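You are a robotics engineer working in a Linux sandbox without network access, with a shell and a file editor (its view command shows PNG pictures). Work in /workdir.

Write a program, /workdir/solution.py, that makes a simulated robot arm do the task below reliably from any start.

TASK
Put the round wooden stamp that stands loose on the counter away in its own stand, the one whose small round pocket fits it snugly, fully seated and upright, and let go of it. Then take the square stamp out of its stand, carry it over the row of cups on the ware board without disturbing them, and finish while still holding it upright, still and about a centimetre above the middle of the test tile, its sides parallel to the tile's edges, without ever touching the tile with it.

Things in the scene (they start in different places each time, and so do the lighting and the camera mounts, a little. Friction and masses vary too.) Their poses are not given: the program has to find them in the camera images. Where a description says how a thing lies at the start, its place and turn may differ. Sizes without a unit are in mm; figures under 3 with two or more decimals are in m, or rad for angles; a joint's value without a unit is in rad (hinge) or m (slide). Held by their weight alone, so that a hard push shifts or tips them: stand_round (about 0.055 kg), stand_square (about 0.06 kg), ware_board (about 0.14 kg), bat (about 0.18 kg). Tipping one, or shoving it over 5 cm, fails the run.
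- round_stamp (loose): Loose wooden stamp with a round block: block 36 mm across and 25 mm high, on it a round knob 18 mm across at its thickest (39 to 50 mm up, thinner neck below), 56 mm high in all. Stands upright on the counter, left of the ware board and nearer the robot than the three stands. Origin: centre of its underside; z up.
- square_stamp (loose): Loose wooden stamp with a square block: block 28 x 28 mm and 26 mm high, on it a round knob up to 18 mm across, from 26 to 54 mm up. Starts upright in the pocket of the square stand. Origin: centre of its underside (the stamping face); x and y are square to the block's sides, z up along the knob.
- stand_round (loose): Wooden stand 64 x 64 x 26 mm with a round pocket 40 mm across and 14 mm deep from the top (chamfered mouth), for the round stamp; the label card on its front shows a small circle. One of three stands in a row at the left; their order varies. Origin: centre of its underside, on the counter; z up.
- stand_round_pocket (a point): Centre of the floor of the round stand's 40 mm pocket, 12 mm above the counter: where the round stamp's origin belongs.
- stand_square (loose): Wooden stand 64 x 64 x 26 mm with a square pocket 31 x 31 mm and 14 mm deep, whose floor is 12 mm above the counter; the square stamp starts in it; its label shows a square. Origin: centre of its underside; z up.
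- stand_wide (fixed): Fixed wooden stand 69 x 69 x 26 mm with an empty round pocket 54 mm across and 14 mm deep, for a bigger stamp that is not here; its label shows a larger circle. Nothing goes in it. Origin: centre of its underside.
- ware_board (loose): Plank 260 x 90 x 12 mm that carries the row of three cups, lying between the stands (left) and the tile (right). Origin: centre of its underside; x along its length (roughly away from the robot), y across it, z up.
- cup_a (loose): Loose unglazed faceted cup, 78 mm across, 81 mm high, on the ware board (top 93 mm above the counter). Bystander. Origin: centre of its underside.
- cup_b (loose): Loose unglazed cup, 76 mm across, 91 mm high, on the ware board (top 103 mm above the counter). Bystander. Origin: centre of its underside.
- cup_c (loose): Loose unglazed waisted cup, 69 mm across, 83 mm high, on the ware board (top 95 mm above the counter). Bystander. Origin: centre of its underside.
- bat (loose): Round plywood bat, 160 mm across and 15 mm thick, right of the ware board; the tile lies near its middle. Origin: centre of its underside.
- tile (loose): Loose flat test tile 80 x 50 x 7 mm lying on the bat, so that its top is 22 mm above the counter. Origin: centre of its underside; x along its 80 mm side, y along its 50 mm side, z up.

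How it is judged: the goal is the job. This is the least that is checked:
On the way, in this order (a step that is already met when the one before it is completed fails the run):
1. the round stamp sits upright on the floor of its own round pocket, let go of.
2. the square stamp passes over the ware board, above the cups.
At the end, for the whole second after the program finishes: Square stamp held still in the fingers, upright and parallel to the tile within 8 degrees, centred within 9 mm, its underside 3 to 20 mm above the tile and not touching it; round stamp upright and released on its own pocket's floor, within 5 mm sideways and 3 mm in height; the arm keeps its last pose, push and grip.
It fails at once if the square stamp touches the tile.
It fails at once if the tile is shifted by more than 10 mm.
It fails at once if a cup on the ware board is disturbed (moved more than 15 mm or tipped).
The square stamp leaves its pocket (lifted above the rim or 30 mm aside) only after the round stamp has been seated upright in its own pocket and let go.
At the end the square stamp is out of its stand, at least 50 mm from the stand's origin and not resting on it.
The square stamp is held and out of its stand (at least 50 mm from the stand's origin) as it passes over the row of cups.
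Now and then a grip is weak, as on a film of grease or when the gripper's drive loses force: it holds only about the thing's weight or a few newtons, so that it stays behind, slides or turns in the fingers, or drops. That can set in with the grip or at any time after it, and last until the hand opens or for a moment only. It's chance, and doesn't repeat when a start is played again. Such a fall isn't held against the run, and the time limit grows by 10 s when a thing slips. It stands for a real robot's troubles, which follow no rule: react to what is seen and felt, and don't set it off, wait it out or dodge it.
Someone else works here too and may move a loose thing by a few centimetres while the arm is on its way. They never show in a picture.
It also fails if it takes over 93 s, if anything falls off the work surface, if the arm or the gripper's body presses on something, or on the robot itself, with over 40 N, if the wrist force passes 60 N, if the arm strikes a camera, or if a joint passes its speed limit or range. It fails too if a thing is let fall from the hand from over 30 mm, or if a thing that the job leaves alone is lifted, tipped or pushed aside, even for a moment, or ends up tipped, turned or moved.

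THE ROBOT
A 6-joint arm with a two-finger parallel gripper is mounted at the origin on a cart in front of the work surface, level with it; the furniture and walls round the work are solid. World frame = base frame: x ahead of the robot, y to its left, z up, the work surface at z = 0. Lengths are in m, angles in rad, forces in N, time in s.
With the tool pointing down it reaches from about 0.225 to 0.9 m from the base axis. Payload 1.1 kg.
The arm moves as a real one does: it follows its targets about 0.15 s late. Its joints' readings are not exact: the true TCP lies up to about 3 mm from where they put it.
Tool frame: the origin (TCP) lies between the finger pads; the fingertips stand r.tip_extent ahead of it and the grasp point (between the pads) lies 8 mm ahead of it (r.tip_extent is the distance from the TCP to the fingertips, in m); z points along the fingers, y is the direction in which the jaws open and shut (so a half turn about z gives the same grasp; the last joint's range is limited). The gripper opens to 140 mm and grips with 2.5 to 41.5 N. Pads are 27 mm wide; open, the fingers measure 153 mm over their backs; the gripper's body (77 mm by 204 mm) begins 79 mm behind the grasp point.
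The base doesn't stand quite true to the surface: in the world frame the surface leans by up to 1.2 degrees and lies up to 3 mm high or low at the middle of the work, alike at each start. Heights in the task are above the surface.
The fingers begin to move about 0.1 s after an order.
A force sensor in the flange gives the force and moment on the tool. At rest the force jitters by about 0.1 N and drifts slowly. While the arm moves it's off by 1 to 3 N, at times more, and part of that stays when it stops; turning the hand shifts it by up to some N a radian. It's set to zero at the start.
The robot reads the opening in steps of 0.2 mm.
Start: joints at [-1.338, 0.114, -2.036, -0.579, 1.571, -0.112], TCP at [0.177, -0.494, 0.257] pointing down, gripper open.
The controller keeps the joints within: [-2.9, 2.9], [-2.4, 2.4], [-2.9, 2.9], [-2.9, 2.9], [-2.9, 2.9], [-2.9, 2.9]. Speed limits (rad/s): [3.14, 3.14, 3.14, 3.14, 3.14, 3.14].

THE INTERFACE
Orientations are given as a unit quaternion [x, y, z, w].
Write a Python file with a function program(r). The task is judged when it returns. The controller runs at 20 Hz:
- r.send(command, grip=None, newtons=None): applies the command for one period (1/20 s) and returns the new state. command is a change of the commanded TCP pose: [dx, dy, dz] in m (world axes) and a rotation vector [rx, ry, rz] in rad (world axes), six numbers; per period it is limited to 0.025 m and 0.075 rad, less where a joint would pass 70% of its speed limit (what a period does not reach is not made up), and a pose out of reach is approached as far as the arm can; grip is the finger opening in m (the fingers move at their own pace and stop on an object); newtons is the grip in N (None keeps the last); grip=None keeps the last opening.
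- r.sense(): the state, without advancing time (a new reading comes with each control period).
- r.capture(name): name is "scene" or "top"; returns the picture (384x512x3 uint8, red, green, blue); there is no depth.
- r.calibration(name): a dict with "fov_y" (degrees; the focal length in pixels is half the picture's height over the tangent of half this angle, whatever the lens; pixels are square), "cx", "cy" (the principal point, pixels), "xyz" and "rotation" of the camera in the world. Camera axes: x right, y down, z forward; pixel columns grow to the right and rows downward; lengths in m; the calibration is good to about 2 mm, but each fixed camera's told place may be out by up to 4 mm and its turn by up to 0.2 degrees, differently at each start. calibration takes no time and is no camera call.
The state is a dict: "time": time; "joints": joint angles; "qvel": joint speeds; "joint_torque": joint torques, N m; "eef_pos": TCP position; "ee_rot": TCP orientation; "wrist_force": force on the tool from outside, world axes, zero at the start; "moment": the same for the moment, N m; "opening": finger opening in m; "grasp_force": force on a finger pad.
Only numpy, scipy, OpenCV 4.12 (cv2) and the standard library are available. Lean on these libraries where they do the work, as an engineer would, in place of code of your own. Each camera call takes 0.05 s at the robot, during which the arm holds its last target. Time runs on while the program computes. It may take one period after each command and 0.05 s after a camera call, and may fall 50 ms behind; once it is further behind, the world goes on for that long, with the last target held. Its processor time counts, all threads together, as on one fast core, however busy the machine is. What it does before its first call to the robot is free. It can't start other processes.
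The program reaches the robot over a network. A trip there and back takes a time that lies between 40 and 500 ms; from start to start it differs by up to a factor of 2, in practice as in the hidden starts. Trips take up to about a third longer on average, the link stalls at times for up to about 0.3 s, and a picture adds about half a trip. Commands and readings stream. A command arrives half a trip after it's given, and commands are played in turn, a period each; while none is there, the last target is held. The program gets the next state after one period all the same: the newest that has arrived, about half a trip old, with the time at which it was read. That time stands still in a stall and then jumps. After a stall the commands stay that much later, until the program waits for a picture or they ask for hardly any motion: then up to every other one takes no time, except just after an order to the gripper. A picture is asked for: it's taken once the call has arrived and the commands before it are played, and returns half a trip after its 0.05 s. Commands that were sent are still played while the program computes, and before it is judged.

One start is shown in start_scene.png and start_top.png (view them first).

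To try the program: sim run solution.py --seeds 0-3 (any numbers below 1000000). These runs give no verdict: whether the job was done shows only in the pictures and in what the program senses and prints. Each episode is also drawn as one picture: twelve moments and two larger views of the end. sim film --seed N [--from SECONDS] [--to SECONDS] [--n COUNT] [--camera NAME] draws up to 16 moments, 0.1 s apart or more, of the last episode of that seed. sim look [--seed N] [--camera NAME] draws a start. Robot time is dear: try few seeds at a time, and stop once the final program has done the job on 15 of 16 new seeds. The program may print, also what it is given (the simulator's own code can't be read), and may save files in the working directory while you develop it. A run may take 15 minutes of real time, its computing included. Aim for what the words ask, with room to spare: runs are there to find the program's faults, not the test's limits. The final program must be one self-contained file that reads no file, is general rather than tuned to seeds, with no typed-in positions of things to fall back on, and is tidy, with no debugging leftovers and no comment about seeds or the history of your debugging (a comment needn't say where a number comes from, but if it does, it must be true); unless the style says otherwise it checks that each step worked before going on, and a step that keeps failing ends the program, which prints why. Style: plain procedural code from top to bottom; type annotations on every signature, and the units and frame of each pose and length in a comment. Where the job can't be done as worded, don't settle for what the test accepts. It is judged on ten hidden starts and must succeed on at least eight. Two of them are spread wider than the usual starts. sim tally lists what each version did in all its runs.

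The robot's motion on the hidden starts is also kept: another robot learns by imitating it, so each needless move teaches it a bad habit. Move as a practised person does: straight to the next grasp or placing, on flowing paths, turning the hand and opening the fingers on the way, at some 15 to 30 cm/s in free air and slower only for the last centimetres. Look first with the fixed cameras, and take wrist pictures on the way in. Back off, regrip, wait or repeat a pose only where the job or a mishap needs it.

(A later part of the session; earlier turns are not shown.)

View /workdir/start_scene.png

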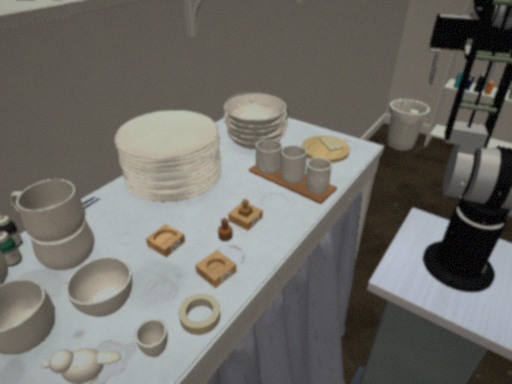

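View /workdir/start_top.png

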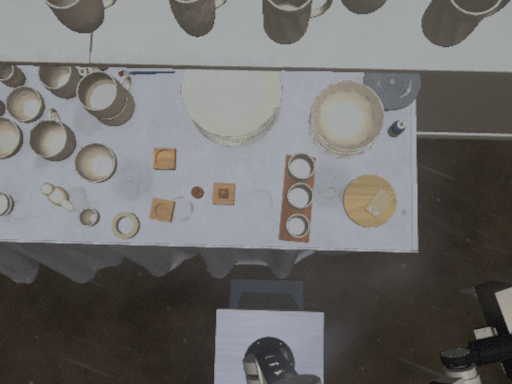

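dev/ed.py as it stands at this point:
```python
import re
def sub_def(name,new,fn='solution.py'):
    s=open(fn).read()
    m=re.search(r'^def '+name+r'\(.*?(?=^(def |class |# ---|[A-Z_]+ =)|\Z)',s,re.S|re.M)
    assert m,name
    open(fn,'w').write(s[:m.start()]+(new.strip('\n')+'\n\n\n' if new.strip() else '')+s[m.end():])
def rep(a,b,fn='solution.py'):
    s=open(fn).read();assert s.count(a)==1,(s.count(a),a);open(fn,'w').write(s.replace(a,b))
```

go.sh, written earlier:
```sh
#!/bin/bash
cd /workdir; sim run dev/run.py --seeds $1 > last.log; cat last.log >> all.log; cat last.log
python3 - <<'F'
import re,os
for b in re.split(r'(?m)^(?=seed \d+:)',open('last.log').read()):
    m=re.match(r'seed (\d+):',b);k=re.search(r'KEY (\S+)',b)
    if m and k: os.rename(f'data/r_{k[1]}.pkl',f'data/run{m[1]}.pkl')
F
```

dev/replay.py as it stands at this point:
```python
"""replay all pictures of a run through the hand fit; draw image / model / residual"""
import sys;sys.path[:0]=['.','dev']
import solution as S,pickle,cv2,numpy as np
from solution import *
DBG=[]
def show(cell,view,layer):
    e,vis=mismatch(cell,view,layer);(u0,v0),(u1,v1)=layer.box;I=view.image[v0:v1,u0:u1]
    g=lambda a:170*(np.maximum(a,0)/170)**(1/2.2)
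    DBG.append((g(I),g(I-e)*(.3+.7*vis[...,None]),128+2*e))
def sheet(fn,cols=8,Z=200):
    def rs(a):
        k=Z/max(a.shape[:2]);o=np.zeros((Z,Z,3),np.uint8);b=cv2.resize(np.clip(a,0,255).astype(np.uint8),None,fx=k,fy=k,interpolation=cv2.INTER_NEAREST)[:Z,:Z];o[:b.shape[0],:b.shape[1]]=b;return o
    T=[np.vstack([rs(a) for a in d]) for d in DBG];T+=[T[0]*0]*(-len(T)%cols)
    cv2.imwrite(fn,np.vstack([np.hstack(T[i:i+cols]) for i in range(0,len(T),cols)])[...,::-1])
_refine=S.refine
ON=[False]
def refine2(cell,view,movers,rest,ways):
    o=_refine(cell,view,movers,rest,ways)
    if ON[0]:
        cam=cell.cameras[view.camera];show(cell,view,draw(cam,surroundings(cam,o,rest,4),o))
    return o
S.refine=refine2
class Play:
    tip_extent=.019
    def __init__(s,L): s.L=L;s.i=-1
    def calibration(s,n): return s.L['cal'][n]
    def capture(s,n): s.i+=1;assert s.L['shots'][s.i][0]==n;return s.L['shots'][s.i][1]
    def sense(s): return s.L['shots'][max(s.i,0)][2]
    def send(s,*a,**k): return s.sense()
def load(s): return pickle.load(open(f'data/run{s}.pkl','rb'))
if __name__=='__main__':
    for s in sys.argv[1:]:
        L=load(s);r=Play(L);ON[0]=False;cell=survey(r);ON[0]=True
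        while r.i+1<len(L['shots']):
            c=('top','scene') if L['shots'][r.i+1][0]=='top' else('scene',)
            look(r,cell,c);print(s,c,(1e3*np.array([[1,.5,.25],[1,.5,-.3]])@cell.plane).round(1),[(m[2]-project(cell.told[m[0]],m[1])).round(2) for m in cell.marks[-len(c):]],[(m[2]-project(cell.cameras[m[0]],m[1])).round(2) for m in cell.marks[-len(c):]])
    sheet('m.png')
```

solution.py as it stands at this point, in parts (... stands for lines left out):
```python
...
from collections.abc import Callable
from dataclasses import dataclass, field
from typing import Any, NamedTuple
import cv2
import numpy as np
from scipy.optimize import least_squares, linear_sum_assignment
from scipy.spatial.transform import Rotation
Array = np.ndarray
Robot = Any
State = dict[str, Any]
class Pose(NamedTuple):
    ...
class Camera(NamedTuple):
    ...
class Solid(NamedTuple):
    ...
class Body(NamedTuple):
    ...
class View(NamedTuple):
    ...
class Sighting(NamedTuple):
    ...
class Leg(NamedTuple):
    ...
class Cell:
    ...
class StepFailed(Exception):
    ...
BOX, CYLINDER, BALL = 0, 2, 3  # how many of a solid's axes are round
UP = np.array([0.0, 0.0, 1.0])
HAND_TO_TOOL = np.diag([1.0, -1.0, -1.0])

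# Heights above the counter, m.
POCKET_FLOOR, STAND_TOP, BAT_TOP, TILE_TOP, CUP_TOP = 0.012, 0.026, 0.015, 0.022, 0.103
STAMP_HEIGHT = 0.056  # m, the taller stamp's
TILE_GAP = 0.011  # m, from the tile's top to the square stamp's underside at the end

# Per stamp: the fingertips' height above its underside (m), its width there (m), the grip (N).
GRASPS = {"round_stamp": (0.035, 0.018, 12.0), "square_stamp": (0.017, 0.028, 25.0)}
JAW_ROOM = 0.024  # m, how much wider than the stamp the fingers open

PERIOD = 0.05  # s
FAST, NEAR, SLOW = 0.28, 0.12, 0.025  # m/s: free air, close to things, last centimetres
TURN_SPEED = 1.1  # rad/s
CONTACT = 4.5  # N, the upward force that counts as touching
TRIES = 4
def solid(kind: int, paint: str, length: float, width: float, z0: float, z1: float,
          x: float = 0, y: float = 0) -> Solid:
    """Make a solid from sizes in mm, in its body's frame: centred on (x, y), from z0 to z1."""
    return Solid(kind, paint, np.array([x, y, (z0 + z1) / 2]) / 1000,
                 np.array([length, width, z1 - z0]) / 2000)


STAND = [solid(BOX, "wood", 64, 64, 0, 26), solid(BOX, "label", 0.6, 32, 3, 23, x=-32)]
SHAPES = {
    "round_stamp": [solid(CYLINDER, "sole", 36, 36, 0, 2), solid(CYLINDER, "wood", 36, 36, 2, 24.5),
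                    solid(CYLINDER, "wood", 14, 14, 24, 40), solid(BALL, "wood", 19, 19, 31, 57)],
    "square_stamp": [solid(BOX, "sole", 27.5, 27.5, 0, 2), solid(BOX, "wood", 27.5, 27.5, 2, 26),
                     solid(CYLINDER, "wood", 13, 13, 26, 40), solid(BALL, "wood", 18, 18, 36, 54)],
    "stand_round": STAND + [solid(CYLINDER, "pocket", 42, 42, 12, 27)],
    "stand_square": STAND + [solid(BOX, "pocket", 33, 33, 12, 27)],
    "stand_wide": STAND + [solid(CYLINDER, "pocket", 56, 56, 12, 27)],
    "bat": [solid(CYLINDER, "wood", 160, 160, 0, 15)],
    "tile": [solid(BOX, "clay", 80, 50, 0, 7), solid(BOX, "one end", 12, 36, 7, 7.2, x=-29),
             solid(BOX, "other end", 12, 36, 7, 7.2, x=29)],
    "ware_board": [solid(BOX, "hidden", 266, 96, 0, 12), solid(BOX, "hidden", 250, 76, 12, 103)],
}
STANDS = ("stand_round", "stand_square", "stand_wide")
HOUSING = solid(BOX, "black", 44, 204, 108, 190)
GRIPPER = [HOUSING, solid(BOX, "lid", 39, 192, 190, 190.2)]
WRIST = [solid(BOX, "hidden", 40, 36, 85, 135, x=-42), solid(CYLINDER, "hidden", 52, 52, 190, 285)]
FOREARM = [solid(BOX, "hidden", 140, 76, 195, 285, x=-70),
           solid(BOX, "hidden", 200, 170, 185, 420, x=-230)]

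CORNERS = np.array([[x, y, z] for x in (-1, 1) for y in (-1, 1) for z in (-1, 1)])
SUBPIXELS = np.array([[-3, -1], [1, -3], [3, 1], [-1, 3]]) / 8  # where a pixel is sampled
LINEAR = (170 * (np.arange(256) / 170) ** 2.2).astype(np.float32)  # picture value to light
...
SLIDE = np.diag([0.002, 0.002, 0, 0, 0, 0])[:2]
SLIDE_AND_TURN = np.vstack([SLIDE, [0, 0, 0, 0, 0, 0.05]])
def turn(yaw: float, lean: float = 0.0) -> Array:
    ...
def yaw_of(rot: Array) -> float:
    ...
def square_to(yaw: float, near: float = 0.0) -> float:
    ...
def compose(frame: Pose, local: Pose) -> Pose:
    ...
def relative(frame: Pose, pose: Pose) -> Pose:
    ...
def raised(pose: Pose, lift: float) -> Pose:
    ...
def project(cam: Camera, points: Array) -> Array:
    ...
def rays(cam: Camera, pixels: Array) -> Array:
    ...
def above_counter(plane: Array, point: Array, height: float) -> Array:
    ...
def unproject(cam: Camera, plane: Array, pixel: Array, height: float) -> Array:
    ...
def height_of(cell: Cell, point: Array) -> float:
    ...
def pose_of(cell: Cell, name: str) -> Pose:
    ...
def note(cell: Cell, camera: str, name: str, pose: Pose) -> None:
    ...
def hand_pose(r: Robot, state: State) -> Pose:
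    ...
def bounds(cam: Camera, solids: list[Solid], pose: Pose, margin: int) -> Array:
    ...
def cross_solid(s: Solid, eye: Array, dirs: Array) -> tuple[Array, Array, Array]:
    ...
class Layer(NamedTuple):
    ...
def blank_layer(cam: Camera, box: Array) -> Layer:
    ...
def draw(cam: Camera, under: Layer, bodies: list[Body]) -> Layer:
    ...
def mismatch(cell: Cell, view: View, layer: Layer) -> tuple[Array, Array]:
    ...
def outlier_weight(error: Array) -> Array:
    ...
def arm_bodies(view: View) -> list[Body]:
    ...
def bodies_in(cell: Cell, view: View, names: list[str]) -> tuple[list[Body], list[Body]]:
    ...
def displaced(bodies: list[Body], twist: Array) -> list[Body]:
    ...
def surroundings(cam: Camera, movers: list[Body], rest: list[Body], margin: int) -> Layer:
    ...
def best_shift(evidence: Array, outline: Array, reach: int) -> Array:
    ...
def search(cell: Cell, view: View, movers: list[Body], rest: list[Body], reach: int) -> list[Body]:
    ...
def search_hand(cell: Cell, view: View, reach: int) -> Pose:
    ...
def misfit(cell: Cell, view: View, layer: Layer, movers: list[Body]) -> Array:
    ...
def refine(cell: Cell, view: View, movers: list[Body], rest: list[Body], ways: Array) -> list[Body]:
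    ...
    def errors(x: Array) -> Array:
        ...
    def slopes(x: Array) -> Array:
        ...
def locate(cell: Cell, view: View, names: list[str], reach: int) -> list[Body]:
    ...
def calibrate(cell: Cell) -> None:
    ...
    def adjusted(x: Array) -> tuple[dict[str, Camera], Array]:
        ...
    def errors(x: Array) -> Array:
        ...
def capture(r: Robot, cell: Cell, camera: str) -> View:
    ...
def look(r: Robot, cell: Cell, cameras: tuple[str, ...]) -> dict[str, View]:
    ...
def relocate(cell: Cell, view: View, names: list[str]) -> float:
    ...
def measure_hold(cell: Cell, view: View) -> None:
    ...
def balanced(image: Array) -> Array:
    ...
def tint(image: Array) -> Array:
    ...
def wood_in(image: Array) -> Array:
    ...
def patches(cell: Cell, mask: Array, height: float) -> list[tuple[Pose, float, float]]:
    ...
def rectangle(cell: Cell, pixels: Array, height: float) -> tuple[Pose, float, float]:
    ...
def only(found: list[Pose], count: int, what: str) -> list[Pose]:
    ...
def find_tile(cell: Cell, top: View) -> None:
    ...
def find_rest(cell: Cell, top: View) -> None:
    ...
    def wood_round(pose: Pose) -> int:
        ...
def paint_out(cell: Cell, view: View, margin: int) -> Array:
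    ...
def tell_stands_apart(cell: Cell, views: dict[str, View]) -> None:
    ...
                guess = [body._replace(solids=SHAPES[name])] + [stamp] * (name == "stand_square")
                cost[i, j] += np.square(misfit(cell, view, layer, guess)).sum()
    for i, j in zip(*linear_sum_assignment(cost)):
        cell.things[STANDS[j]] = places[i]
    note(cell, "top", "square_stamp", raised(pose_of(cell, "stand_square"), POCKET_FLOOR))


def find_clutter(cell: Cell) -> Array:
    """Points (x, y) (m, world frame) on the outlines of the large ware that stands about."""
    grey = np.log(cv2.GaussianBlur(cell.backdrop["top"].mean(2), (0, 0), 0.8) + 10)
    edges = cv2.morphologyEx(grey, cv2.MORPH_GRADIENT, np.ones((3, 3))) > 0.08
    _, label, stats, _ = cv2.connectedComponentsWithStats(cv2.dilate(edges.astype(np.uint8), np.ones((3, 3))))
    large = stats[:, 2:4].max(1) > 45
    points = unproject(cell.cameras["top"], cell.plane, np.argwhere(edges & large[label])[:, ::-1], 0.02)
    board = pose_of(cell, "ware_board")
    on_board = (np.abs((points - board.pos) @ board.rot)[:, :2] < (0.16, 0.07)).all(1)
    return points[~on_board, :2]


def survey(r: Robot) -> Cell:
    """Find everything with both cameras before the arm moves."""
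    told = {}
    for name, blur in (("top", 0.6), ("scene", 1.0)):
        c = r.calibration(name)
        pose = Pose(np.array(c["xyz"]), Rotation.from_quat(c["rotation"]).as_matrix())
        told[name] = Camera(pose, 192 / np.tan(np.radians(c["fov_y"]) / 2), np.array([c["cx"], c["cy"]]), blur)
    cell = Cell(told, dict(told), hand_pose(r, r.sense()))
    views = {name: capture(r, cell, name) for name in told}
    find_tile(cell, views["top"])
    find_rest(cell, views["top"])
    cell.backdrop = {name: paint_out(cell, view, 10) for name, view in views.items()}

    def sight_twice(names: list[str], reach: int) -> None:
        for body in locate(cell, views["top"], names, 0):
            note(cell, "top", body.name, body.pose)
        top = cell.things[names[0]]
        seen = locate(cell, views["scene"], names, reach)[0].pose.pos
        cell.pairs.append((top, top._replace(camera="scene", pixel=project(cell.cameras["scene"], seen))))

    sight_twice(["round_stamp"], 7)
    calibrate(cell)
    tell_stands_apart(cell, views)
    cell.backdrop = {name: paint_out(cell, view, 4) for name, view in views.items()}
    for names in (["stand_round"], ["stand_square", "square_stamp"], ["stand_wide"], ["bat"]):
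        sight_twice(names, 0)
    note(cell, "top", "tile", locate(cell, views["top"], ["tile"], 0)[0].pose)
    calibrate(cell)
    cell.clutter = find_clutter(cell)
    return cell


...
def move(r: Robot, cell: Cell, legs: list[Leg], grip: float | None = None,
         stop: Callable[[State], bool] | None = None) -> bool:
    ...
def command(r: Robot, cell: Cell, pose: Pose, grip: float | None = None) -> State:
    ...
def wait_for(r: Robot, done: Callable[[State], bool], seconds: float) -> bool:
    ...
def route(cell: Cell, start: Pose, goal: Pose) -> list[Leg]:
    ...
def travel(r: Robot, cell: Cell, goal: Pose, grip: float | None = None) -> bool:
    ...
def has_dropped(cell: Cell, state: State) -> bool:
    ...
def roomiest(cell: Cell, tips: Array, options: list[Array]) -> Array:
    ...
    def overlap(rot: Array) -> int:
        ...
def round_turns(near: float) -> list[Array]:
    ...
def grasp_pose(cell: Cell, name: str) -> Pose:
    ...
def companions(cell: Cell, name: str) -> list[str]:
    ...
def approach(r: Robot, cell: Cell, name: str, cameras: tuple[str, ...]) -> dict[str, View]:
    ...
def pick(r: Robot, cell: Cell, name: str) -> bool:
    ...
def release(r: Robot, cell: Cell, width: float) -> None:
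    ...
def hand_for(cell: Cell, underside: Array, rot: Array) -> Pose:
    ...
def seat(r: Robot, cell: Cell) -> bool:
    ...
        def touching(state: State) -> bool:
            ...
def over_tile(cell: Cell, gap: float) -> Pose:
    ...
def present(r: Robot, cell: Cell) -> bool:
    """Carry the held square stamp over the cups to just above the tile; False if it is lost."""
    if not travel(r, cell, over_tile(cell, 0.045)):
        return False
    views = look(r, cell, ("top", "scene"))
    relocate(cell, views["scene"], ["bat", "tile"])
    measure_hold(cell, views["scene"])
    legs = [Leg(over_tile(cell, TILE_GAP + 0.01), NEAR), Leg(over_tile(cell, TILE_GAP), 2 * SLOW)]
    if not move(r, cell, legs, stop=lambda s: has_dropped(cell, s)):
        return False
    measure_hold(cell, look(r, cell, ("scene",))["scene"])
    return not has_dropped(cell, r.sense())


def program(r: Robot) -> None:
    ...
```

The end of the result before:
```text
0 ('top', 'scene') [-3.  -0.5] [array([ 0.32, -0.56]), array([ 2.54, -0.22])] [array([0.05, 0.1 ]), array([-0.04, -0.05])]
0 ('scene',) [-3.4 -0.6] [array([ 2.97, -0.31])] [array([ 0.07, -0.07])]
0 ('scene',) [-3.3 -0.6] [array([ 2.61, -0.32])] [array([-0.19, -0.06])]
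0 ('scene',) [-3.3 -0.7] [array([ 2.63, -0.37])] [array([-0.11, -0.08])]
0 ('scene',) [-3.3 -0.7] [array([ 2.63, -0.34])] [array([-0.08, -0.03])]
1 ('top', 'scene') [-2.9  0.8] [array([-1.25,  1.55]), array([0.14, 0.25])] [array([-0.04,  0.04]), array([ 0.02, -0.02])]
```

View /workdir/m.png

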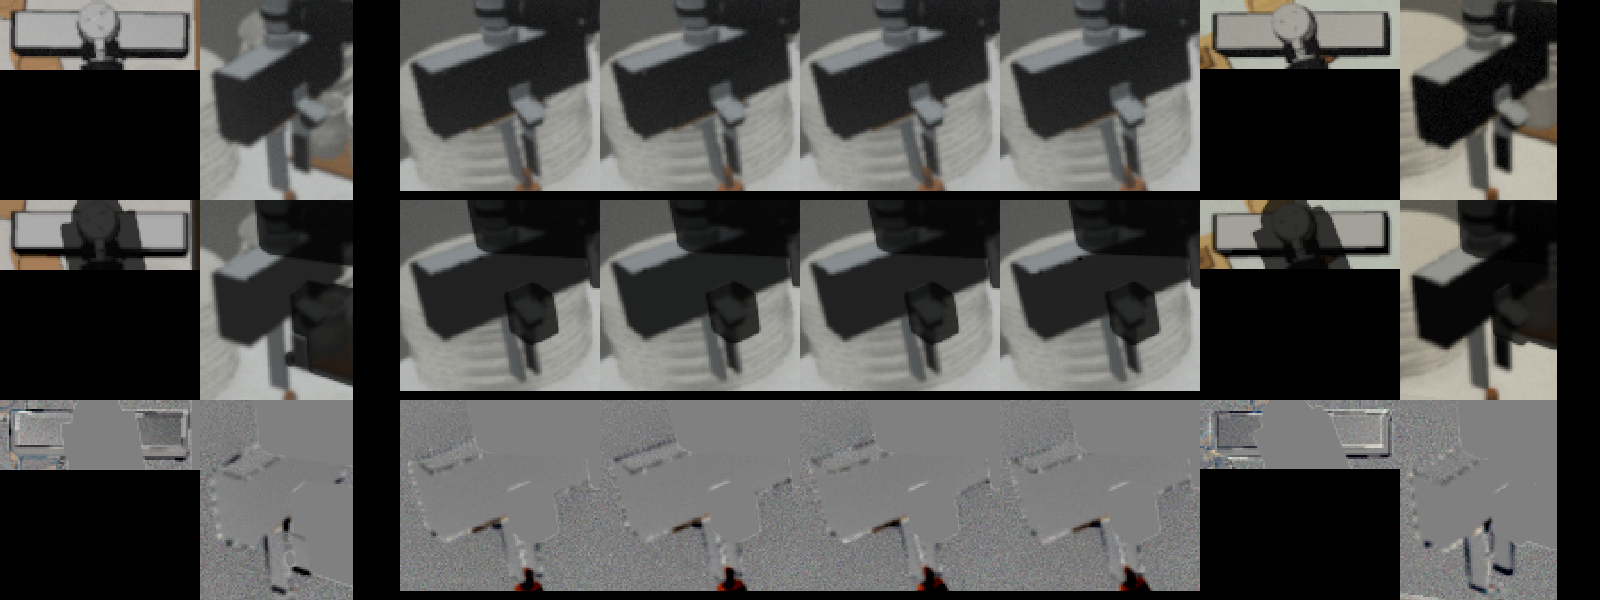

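```bash
cd /workdir; sed -i 's/44, 204, 108, 190)/44, 204, 111, 193)/; s/192, 190, 190.2/192, 193, 193.2/; s/5.4, 0, 108/5.4, 0, 111/; s/52, 52, 190, 285/52, 52, 193, 288/' solution.py; dev/go.sh 0-2
```

```text
seed 0: ran (20.32 s, 0.77 s of it while the program computed)
  peaks (forces smoothed over 0.04 s; joint_speed as a share of its limit): {'wrist_N': 8.26, 'joint_speed': 0.34}
  printed:
     0.72 survey(0.76) plane L -1.6 R 1.1 bat[ 459 -298] tile[ 456 -280] stand_round[604 254] stand_square[571 372] stand_wide[503 203] round_stamp[523 108] ware_board[485 -64] square_stamp[571 372]
     4.63 look(0.42) plane L -0.1 R 2.7 lag [[-0.1, -0.5, 1.5], [0.1, -0.5, 0.8]] yaw 0 lean 0
     4.63 relocate(0.06) ['round_stamp'] moved 0.4
     5.92 pick(0.06) True open 17.5 gf 12.0 F [-6.1 -2.5  0. ] tip [525.7, 110.2, 36.5]
     7.77 look(0.12) plane L -0.4 R 2.7 lag [[-0.4, -0.7, 1.0]] yaw -15 lean 0
     7.87 relocate(0.07) ['stand_round'] moved 0.2
     7.87 measure_hold(0.03) [-0.5, 0.0, -35.9] -> [-0.5, 0.0, -35.9] None
     9.85 seat(0.34) True open 26.3 gf 0.0 F [-5.2 -1.6  0.6] tip [607.9, 255.3, 46.7]
    11.93 look(0.32) plane L -0.2 R 3.2 lag [[0.5, 0.1, 1.8], [0.2, -0.3, 0.7]] yaw -8 lean 24
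    11.98 relocate(0.11) ['stand_square', 'square_stamp'] moved 0.1
    13.39 pick(0.05) True open 26.7 gf 12.9 F [-5.3 -2.  -1.6] tip [573.1, 374.4, 34.5]
    17.56 look(0.29) plane L -0.6 R 2.7 lag [[0.4, 0.5, 1.5], [0.2, 0.0, 0.7]] yaw -46 lean 24
    17.62 relocate(0.17) ['bat', 'tile'] moved 0.6
    17.62 measure_hold(0.03) [-9.8, 0.0, -21.4] -> [-11.4, 0.0, -24.8] None
    18.88 look(0.16) plane L -0.5 R 3.0 lag [[0.2, -0.3, 0.9]] yaw -46 lean 24
    18.93 measure_hold(0.05) [-11.4, 0.0, -24.8] -> [-10.1, 0.0, -22.1] None
    18.93 present(0.84) True open 26.4 gf 25.0 F [-2.3 -0.4 -2.1] tip [459.2, -279.6, 63.9]
    Done.
    KEY 0.373790
seed 1: ran (21.59 s, 0.94 s of it while the program computed)
  peaks (forces smoothed over 0.04 s; joint_speed as a share of its limit): {'wrist_N': 7.54, 'joint_speed': 0.27}
  printed:
     0.95 survey(0.70) plane L -1.2 R 1.7 bat[ 497 -320] tile[ 479 -334] stand_round[420 296] stand_square[507 370] stand_wide[591 274] round_stamp[520 197] ware_board[516 -48] square_stamp[507 370]
     5.21 look(0.37) plane L 0.4 R 3.9 lag [[-0.0, -0.7, 1.2], [0.0, -0.3, 0.6]] yaw 0 lean 0
     5.21 relocate(0.09) ['round_stamp'] moved 0.3
     6.51 pick(0.06) True open 17.4 gf 12.0 F [ 1.4  4.6 -0.1] tip [522.5, 195.8, 36.7]
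     8.36 look(0.16) plane L 0.3 R 3.8 lag [[0.5, -0.5, 0.6]] yaw 0 lean 0
     8.42 relocate(0.09) ['stand_round'] moved 0.2
     8.42 measure_hold(0.06) [-0.4, 0.0, -35.9] -> [-0.4, 0.0, -35.9] None
    10.53 seat(0.42) True open 23.4 gf 0.0 F [2.  4.4 0.1] tip [423.5, 295.1, 47.1]
    12.77 look(0.37) plane L 0.3 R 3.8 lag [[-0.3, -0.5, 1.0], [0.0, -0.2, 0.5]] yaw 24 lean 0
    12.82 relocate(0.14) ['stand_square', 'square_stamp'] moved 0.3
    14.32 pick(0.06) True open 26.9 gf 25.0 F [0.4 6.  0. ] tip [510.0, 369.4, 29.5]
    18.73 look(0.62) plane L -0.2 R 4.7 lag [[0.3, 0.6, 1.3], [0.1, -0.0, 0.6]] yaw 47 lean 0
    18.73 relocate(0.13) ['bat', 'tile'] moved 0.2
    18.77 measure_hold(0.05) [-0.2, 0.0, -18.0] -> [-0.2, 0.0, -22.3] None
    20.11 look(0.16) plane L -0.0 R 5.3 lag [[0.2, -0.3, 0.8]] yaw 47 lean 0
    20.11 measure_hold(0.05) [-0.2, 0.0, -22.3] -> [-0.2, -0.0, -19.5] None
    20.11 present(1.14) True open 26.9 gf 25.0 F [-0.7  6.8 -0.2] tip [481.7, -338.3, 61.1]
    Done.
    KEY 0.376044
seed 2: ran (24.04 s, 0.93 s of it while the program computed)
  peaks (forces smoothed over 0.04 s; joint_speed as a share of its limit): {'wrist_N': 10.68, 'joint_speed': 0.28}; upsets: ['round_stamp was moved 19 mm at 4.4 s']
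  printed:
     1.12 survey(0.67) plane L -3.1 R -0.2 bat[ 504 -288] tile[ 492 -277] stand_round[510 126] stand_square[543 220] stand_wide[555 395] round_stamp[534 312] ware_board[488 -28] square_stamp[543 220]
     6.14 look(0.51) plane L -0.3 R 2.6 lag [[0.3, -0.3, 1.8], [0.0, -0.2, 0.6]] yaw 0 lean 0
     6.14 relocate(0.07) ['round_stamp'] moved 19.1
     7.40 look(0.29) plane L -0.1 R 2.8 lag [[-0.0, -0.2, 0.5]] yaw -0 lean 0
     7.40 relocate(0.07) ['round_stamp'] moved 0.2
     8.79 pick(0.07) True open 17.4 gf 12.0 F [-0.1  1.2  0.4] tip [551.2, 301.7, 35.5]
    11.09 look(0.19) plane L -0.1 R 3.1 lag [[0.5, 0.4, 1.2]] yaw -0 lean 0
    11.15 relocate(0.11) ['stand_round'] moved 0.2
    11.15 measure_hold(0.06) [-0.4, 0.0, -35.9] -> [-0.4, 0.0, -35.9] None
    13.32 seat(0.48) True open 24.8 gf 0.0 F [0.1 1.8 0.1] tip [511.7, 125.1, 48.0]
    15.53 look(0.29) plane L -0.0 R 3.3 lag [[-0.0, -1.1, 0.9], [0.0, -0.2, 0.5]] yaw -5 lean 0
    15.53 relocate(0.08) ['stand_square', 'square_stamp'] moved 0.0
    17.09 pick(0.06) True open 26.9 gf 14.1 F [-0.4  0.8  0.5] tip [543.5, 219.8, 30.2]
    21.04 look(0.32) plane L -0.1 R 4.0 lag [[0.4, 0.7, 1.4], [0.1, -0.1, 0.6]] yaw 28 lean 0
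    21.12 relocate(0.17) ['bat', 'tile'] moved 0.1
    21.12 measure_hold(0.06) [-0.4, 0.0, -18.0] -> [-0.4, 0.0, -22.9] None
    22.52 look(0.16) plane L -0.0 R 4.4 lag [[0.2, -0.3, 0.8]] yaw 28 lean 0
    22.59 measure_hold(0.05) [-0.4, 0.0, -22.9] -> [-0.4, -0.0, -17.8] None
    22.59 present(0.89) True open 26.9 gf 25.0 F [-0.8  2.1  0.1] tip [492.6, -277.4, 60.5]
    Done.
    KEY 0.360524
seed 0 drawn, picture: /workdir/pics/film_30_0.png
seed 1 drawn, picture: /workdir/pics/film_30_1.png
seed 2 drawn, picture: /workdir/pics/film_30_2.png
3 run
```

View /workdir/pics/film_30_0.png

```bash
cd /workdir; cat > dev/ev.py <<'E'
"""re-run logged vision calls with the present code"""
import sys;sys.path[:0]=['.','dev']
from replay import *
import copy
def events(s,kind):
    L=load(s)
    for name,n,c,view,args in L['ev']:
        if name!=kind: continue
        cell=Cell(**{k:v for k,v in c.items() if k in Cell.__dataclass_fields__});cell.backdrop=L['backdrop']
        i=max(j for j in range(n) if L['shots'][j][0]==view.camera);r=Play(L);r.i=i-1
        yield cell,capture(r,cell,view.camera),args
if __name__=='__main__':
    ON[0]=True
    for s in sys.argv[2:]:
        for cell,view,args in events(s,sys.argv[1]):
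            h=cell.hold;o=getattr(S,sys.argv[1])(cell,view,*args);print(s,args,o,h and ((h.pos*1e3).round(1),(cell.hold.pos*1e3).round(1)))
    sheet('m.png',9)
E
OMP_NUM_THREADS=1 python3 dev/ev.py measure_hold 0 1 2
```

View /workdir/m.png

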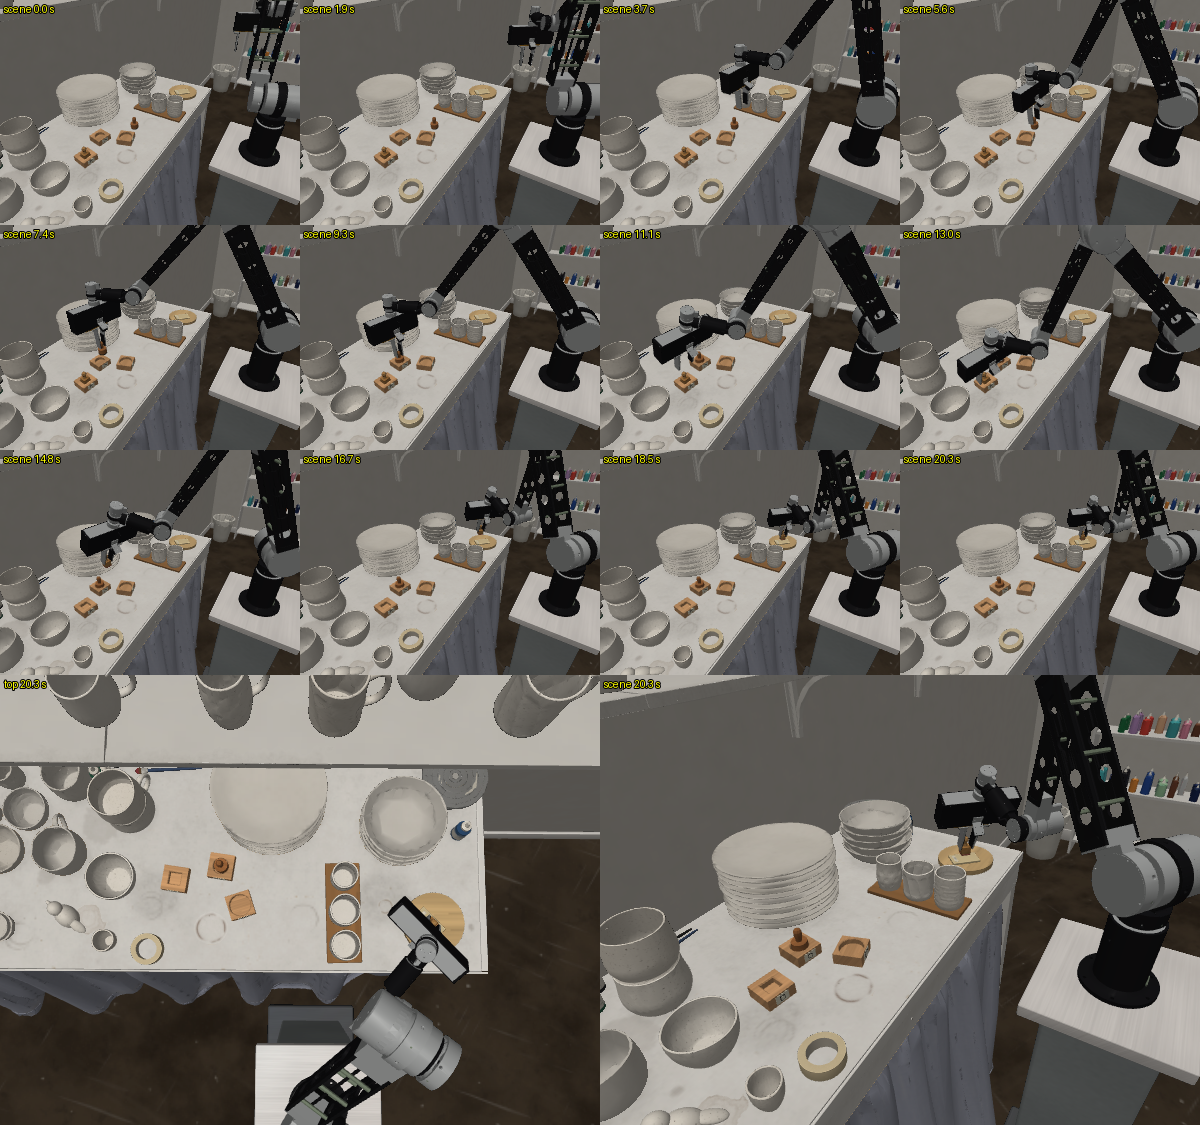

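```text
0 [] None (array([ -0.5,   0. , -35.9]), array([ -0.5,   0. , -35.9]))
0 [] None (array([ -9.8,   0. , -21.4]), array([-11.4,   0. , -24.8]))
0 [] None (array([-11.4,   0. , -24.8]), array([-10.1,   0. , -22.1]))
1 [] None (array([ -0.4,   0. , -35.9]), array([ -0.4,   0. , -35.9]))
1 [] None (array([ -0.2,   0. , -18. ]), array([ -0.2,   0. , -22.3]))
1 [] None (array([ -0.2,   0. , -22.3]), array([ -0.2,  -0. , -19.5]))
2 [] None (array([ -0.4,   0. , -35.9]), array([ -0.4,   0. , -35.9]))
2 [] None (array([ -0.4,   0. , -18. ]), array([ -0.4,   0. , -22.9]))
2 [] None (array([ -0.4,   0. , -22.9]), array([ -0.4,  -0. , -17.8]))
```

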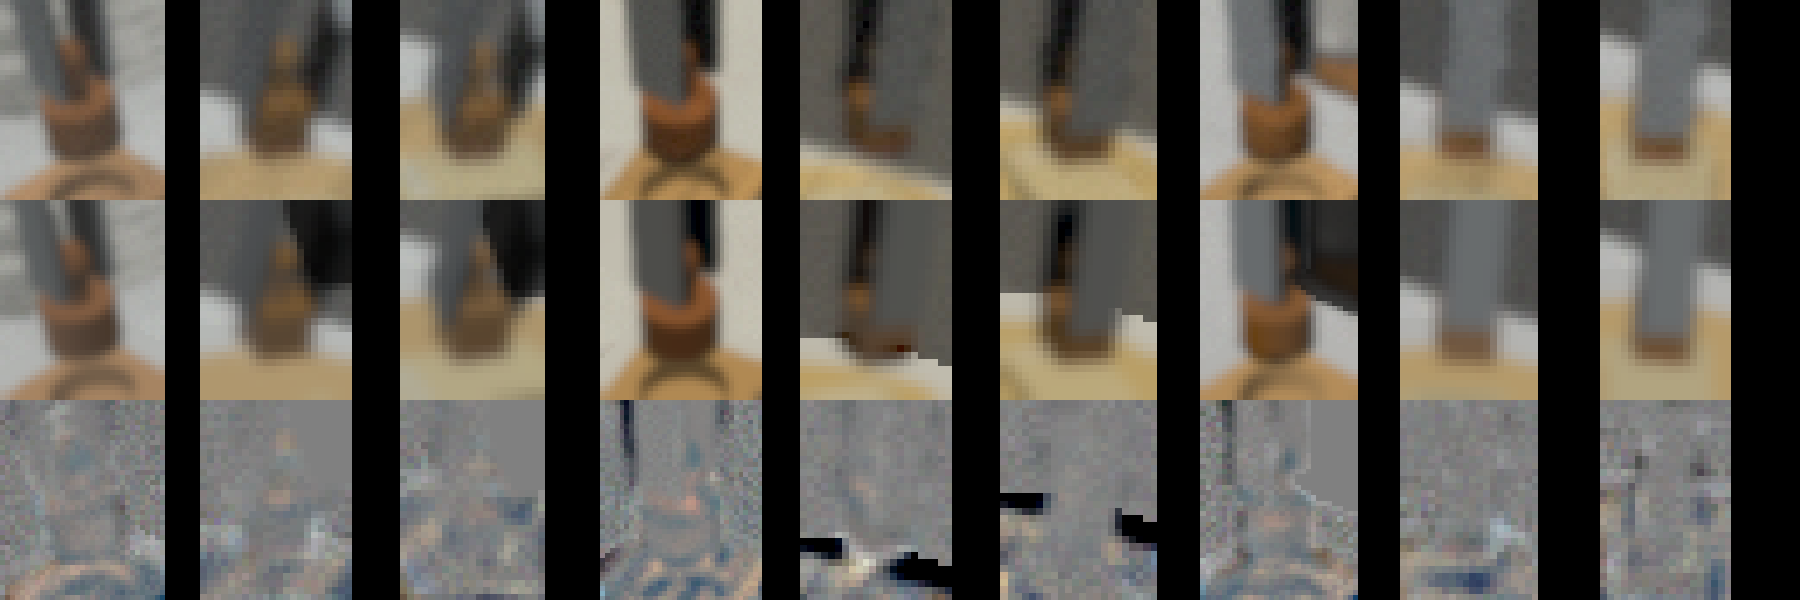

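```bash
cd /workdir; python3 - <<'E'
import sys;sys.path.insert(0,'dev')
from ed import *
rep('''[solid(CYLINDER, "sole", 36, 36, 0, 2), solid(CYLINDER, "wood", 36, 36, 2, 24.5),
                    solid(CYLINDER, "wood", 14, 14, 24, 40), solid(BALL, "wood", 19, 19, 31, 57)]''','''[solid(CYLINDER, "wood", 36, 36, 0, 24.5), solid(CYLINDER, "wood", 14, 14, 24, 40),
                    solid(BALL, "wood", 19, 19, 31, 57)]''')
rep('''[solid(BOX, "sole", 27.5, 27.5, 0, 2), solid(BOX, "wood", 27.5, 27.5, 2, 26),
                     solid(CYLINDER, "wood", 13, 13, 26, 40), solid(BALL, "wood", 18, 18, 36, 54)]''','''[solid(BOX, "wood", 27.5, 27.5, 0, 26), solid(CYLINDER, "wood", 13, 13, 26, 40),
                     solid(BALL, "wood", 18, 18, 36, 54)]''')
rep('''    cell.backdrop = {name: paint_out(cell, view, 4) for name, view in views.items()}
''','')
rep('''    cell.clutter = find_clutter(cell)
''','''    cell.backdrop = {name: paint_out(cell, view, 2) for name, view in views.items()}
    cell.clutter = find_clutter(cell)
''')
sub_def('find_clutter','''
def edges_in(image: Array) -> Array:
    """The mask of pixels where a picture's brightness changes."""
    grey = np.log(cv2.GaussianBlur(image.mean(2), (0, 0), 0.8) + 10)
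    return cv2.morphologyEx(grey, cv2.MORPH_GRADIENT, np.ones((3, 3))) > 0.08


def find_clutter(cell: Cell) -> Array:
    """Points (x, y) (m, world frame) on the outlines of ware tall enough to meet the housing.

    Outlines in the top picture are kept unless the scene camera sees bare counter through the
    space above them.
    """
    points = unproject(cell.cameras["top"], cell.plane, np.argwhere(edges_in(cell.backdrop["top"]))[:, ::-1], 0.02)
    board = pose_of(cell, "ware_board")
    points = points[(np.abs((points - board.pos) @ board.rot)[:, :2] > (0.15, 0.07)).any(1)]
    scene = cell.backdrop["scene"]
    bare = ~edges_in(scene) & (np.abs(balanced(scene)[..., 1] - 1) < 0.2)
    bare = cv2.erode(bare.astype(np.uint8), np.ones((3, 3)))
    u, v = np.clip(project(cell.cameras["scene"], points + 0.1 * UP), 0, (511, 383)).astype(int).T
    return points[bare[v, u] == 0, :2]
''')
rep("(0.017, 0.028","(0.016, 0.028")
rep("over_tile(cell, 0.045)","over_tile(cell, 0.024)")
E
OMP_NUM_THREADS=1 python3 dev/off.py | cut -c1-100; python3 - <<'E'
import pickle,numpy as np
for s in(0,1,2):
    L=pickle.load(open(f'data/run{s}.pkl','rb'));T=L['states']
    i=[k for k,(c,g,st) in enumerate(T) if g is not None and abs(g-.042)<1e-6 and st['opening']<.02][0]
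    print(s)
    for c,g,st in T[i-14:i+8]: print('%.2f dz %.1f'%(st['time'],c[2]*1e3),(st['eef_pos']*1e3-[0,0,19]).round(1),st['wrist_force'].round(1),round(st['opening']*1e3,1),round(st['grasp_force'],1),g)
E
```

View /workdir/m.png

```text
0 t 1.88 plane@.5,.25 / -.3: -1.7 1.1 res [0.08 0.03 0.03 0.06 0.03]
2 t 1.05 plane@.5,.25 / -.3: -3.1 -0.1 res [0.07 0.03 0.05 0.03 0.07]
3 t 1.03 plane@.5,.25 / -.3: -2.8 3.6 res [0.11 0.09 0.02 0.13 0.08]
4 t 1.05 plane@.5,.25 / -.3: -1.7 4.6 res [0.12 0.07 0.05 0.06 0.1 ]
5 t 1.20 plane@.5,.25 / -.3: -2.5 4.6 res [0.15 0.08 0.03 0.13 0.09]
6 t 0.91 plane@.5,.25 / -.3: -1.1 2.2 res [0.09 0.11 0.1  0.05 0.08]
7 t 1.11 plane@.5,.25 / -.3: -1.8 1.8 res [0.11 0.03 0.03 0.2  0.11]
8 t 1.20 plane@.5,.25 / -.3: -1.3 3.2 res [0.06 0.03 0.08 0.1  0.12]
9 t 0.81 plane@.5,.25 / -.3: -2.6 1.2 res [0.08 0.04 0.03 0.04 0.03]
10 t 1.05 plane@.5,.25 / -.3: -1.7 2.6 res [0.09 0.03 0.06 0.06 0.06]
11 t 1.00 plane@.5,.25 / -.3: -2.3 3.1 res [0.03 0.03 0.06 0.05 0.04]
12 t 1.03 plane@.5,.25 / -.3: -2.0 3.4 res [0.04 0.03 0.16 0.03 0.11]
13 t 1.02 plane@.5,.25 / -.3: -1.9 2.5 res [0.12 0.04 0.07 0.03 0.05]
14 t 0.92 plane@.5,.25 / -.3: -1.0 1.9 res [0.03 0.06 0.08 0.07 0.06]
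15 t 0.82 plane@.5,.25 / -.3: -1.8 1.6 res [0.11 0.18 0.05 0.05 0.03]
16 t 1.03 plane@.5,.25 / -.3: -3.1 -0.2 res [0.07 0.04 0.03 0.12 0.04]
17 t 1.04 plane@.5,.25 / -.3: -1.9 3.2 res [0.03 0.13 0.06 0.06 0.13]
18 t 0.96 plane@.5,.25 / -.3: -1.3 1.8 res [0.03 0.12 0.11 0.08 0.07]
19 t 1.07 plane@.5,.25 / -.3: -2.5 3.7 res [0.11 0.01 0.09 0.13 0.12]
0
8.81 dz -1.3 [607.3 255.3  62.9] [-5.2 -1.5 -0.7] 17.4 12.0 None
8.86 dz -1.3 [607.4 255.4  61.6] [-5.7 -1.5 -1. ] 17.4 12.0 None
8.92 dz -1.3 [607.5 255.4  60.3] [-5.7 -1.5 -0. ] 17.4 12.0 None
8.97 dz -1.2 [607.5 255.4  59.1] [-6.  -2.3  0.2] 17.4 12.0 None
9.02 dz -1.2 [607.5 255.4  57.8] [-5.7 -1.7  0. ] 17.4 12.0 None
9.05 dz -1.1 [607.5 255.4  57. ] [-6.1 -2.3 -0.4] 17.4 12.0 None
9.12 dz -0.9 [607.5 255.4  55.3] [-5.9 -2.1 -0.3] 17.4 12.0 None
9.14 dz -0.6 [607.5 255.4  54.6] [-5.3 -1.5  0.1] 17.4 12.0 None
9.19 dz -0.3 [607.4 255.4  53.3] [-5.4 -2.2 -0.2] 17.4 12.0 None
9.26 dz -0.1 [607.4 255.4  51.6] [-5.5 -1.7 -0. ] 17.4 12.0 None
9.31 dz -0.0 [607.4 255.3  50.4] [-5.4 -2.1 -0.4] 17.4 12.0 None
9.35 dz 0.0 [607.4 255.4  49.4] [-4.9 -1.5 -0.4] 17.4 12.0 None
9.41 dz 0.0 [607.4 255.3  48.1] [-5.6 -1.4  0.1] 17.4 12.0 None
9.45 dz 0.0 [607.5 255.3  47.5] [-7.3 -2.7  4.9] 17.5 12.0 None
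9.45 dz 0.0 [607.5 255.3  47.5] [-7.3 -2.7  4.9] 17.5 12.0 0.041999999999999996
9.56 dz 0.0 [608.1 255.4  47.6] [-8.  -3.3  7. ] 17.5 12.0 None
9.62 dz 0.0 [608.2 255.4  47.6] [-8.3 -3.7  7.2] 17.5 12.0 None
9.66 dz 0.0 [608.2 255.4  47.6] [-8.5 -4.   7.2] 17.5 12.0 None
9.70 dz 0.0 [608.2 255.4  47.6] [-8.7 -3.9  7.4] 17.5 12.0 None
9.75 dz 0.0 [608.2 255.4  47.6] [-8.8 -4.   7.2] 17.5 12.0 None
9.81 dz 0.0 [608.  255.4  47.2] [-6.2 -2.1 -0.5] 19.9 0.1 None
9.85 dz 0.0 [607.8 255.3  46.7] [-5.2 -1.6  0.6] 26.3 0.0 None
1
9.46 dz -1.3 [422.9 294.9  62.2] [ 1.4  4.8 -0.9] 17.4 12.0 None
9.52 dz -1.2 [423.  294.9  60.7] [ 1.4  4.6 -0. ] 17.4 12.0 None
9.56 dz -1.2 [423.  294.9  59.6] [1.9 5.  0.2] 17.4 12.0 None
9.62 dz -1.1 [422.9 295.   57.9] [1.5 4.3 0.5] 17.4 12.0 None
9.68 dz -0.8 [423.  294.9  56.7] [ 2.   4.7 -0.2] 17.4 12.0 None
9.68 dz -0.6 [422.9 295.   56.5] [ 1.9  4.4 -0. ] 17.4 12.0 None
9.77 dz -0.3 [423.  295.   54.4] [1.6 4.6 0.6] 17.4 12.0 None
9.81 dz -0.1 [422.9 294.9  53.3] [1.6 4.2 0.6] 17.4 12.0 None
9.88 dz -0.0 [422.9 294.9  51.6] [1.4 4.5 0.1] 17.4 12.0 None
9.90 dz 0.0 [422.9 294.9  51. ] [ 1.1  4.4 -0.4] 17.4 12.0 None
9.97 dz 0.0 [422.9 294.9  49.4] [ 1.1  4.4 -0.9] 17.4 12.0 None
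10.01 dz 0.0 [422.9 294.9  48.5] [ 1.5  4.5 -0.5] 17.4 12.0 None
10.05 dz 0.0 [422.8 294.9  47.7] [2.  4.8 0.2] 17.4 12.0 None
10.12 dz 0.0 [423.4 295.   47.5] [0.1 2.1 6.6] 17.4 12.0 None
10.18 dz 0.0 [423.5 295.1  47.5] [-0.1  2.9  7.6] 17.4 12.0 0.041999999999999996
10.21 dz 0.0 [423.6 295.1  47.5] [-0.3  2.6  7.7] 17.4 12.0 None
10.25 dz 0.0 [423.6 295.1  47.5] [-0.3  2.3  7.4] 17.4 12.0 None
10.32 dz 0.0 [423.7 295.2  47.5] [0.1 2.9 6.9] 17.4 12.0 None
10.37 dz 0.0 [423.7 295.1  47.5] [-0.2  2.9  6.7] 17.4 12.0 None
10.43 dz 0.0 [423.7 295.2  47.5] [-0.   3.1  6.9] 17.4 12.0 None
10.47 dz 0.0 [423.7 295.2  47.5] [-0.1  2.9  6.6] 17.4 12.0 None
10.52 dz 0.0 [423.5 295.1  47.2] [1.5 4.  0.3] 21.0 0.0 None
2
12.22 dz -1.3 [510.7 125.   63.5] [ 0.5  1.2 -0.1] 17.4 12.0 None
12.27 dz -1.2 [510.8 125.   62.3] [ 0.3  0.9 -0.1] 17.4 12.0 None
12.29 dz -1.2 [510.8 125.   61.8] [ 0.   1.2 -0.5] 17.4 12.0 None
12.34 dz -1.1 [510.9 125.   60.7] [ 0.1  1.3 -0.1] 17.4 12.0 None
12.40 dz -0.8 [511.  125.   59.3] [-0.1  1.7  0.2] 17.4 12.0 None
12.47 dz -0.6 [510.9 125.   57.4] [-0.3  1.  -0.1] 17.4 12.0 None
12.49 dz -0.3 [510.9 125.   57. ] [ 0.1  0.6 -0.5] 17.4 12.0 None
12.54 dz -0.1 [510.8 125.   55.8] [-0.2  1.2 -0.5] 17.4 12.0 None
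12.62 dz -0.0 [510.9 125.   54.2] [ 0.   0.9 -0. ] 17.4 12.0 None
12.67 dz 0.0 [510.9 125.   53.1] [-0.4  1.  -0. ] 17.4 12.0 None
12.72 dz 0.0 [510.9 125.   51.7] [0.6 0.9 0.3] 17.4 12.0 None
12.77 dz 0.0 [510.9 125.   50.7] [0.  1.6 0. ] 17.4 12.0 None
12.80 dz 0.0 [510.8 125.   49.9] [-0.   2.  -0.1] 17.4 12.0 None
12.87 dz 0.0 [511.1 125.1  48.9] [-2.6  2.2  8.1] 17.4 12.0 None
12.92 dz 0.0 [511.6 125.1  48.9] [-4.3  0.8 10.5] 17.4 12.0 0.041999999999999996
12.97 dz 0.0 [511.8 125.2  48.9] [-2.4  0.8  7.8] 17.4 12.0 None
13.02 dz 0.0 [512.  125.2  48.8] [-3.2  0.9 10.4] 17.4 12.0 None
13.05 dz 0.0 [512.1 125.2  48.9] [-3.2  1.3 10.2] 17.4 12.0 None
13.10 dz 0.0 [512.1 125.2  48.8] [-3.5  1.1 10.5] 17.4 12.0 None
13.17 dz 0.0 [512.1 125.2  48.8] [-3.7  0.9 10.4] 17.4 12.0 None
13.22 dz 0.0 [512.1 125.2  48.9] [-3.7  1.  10.2] 17.4 12.0 None
13.28 dz 0.0 [511.9 125.2  48.5] [-0.2  2.2 -0.4] 19.0 0.0 None
```

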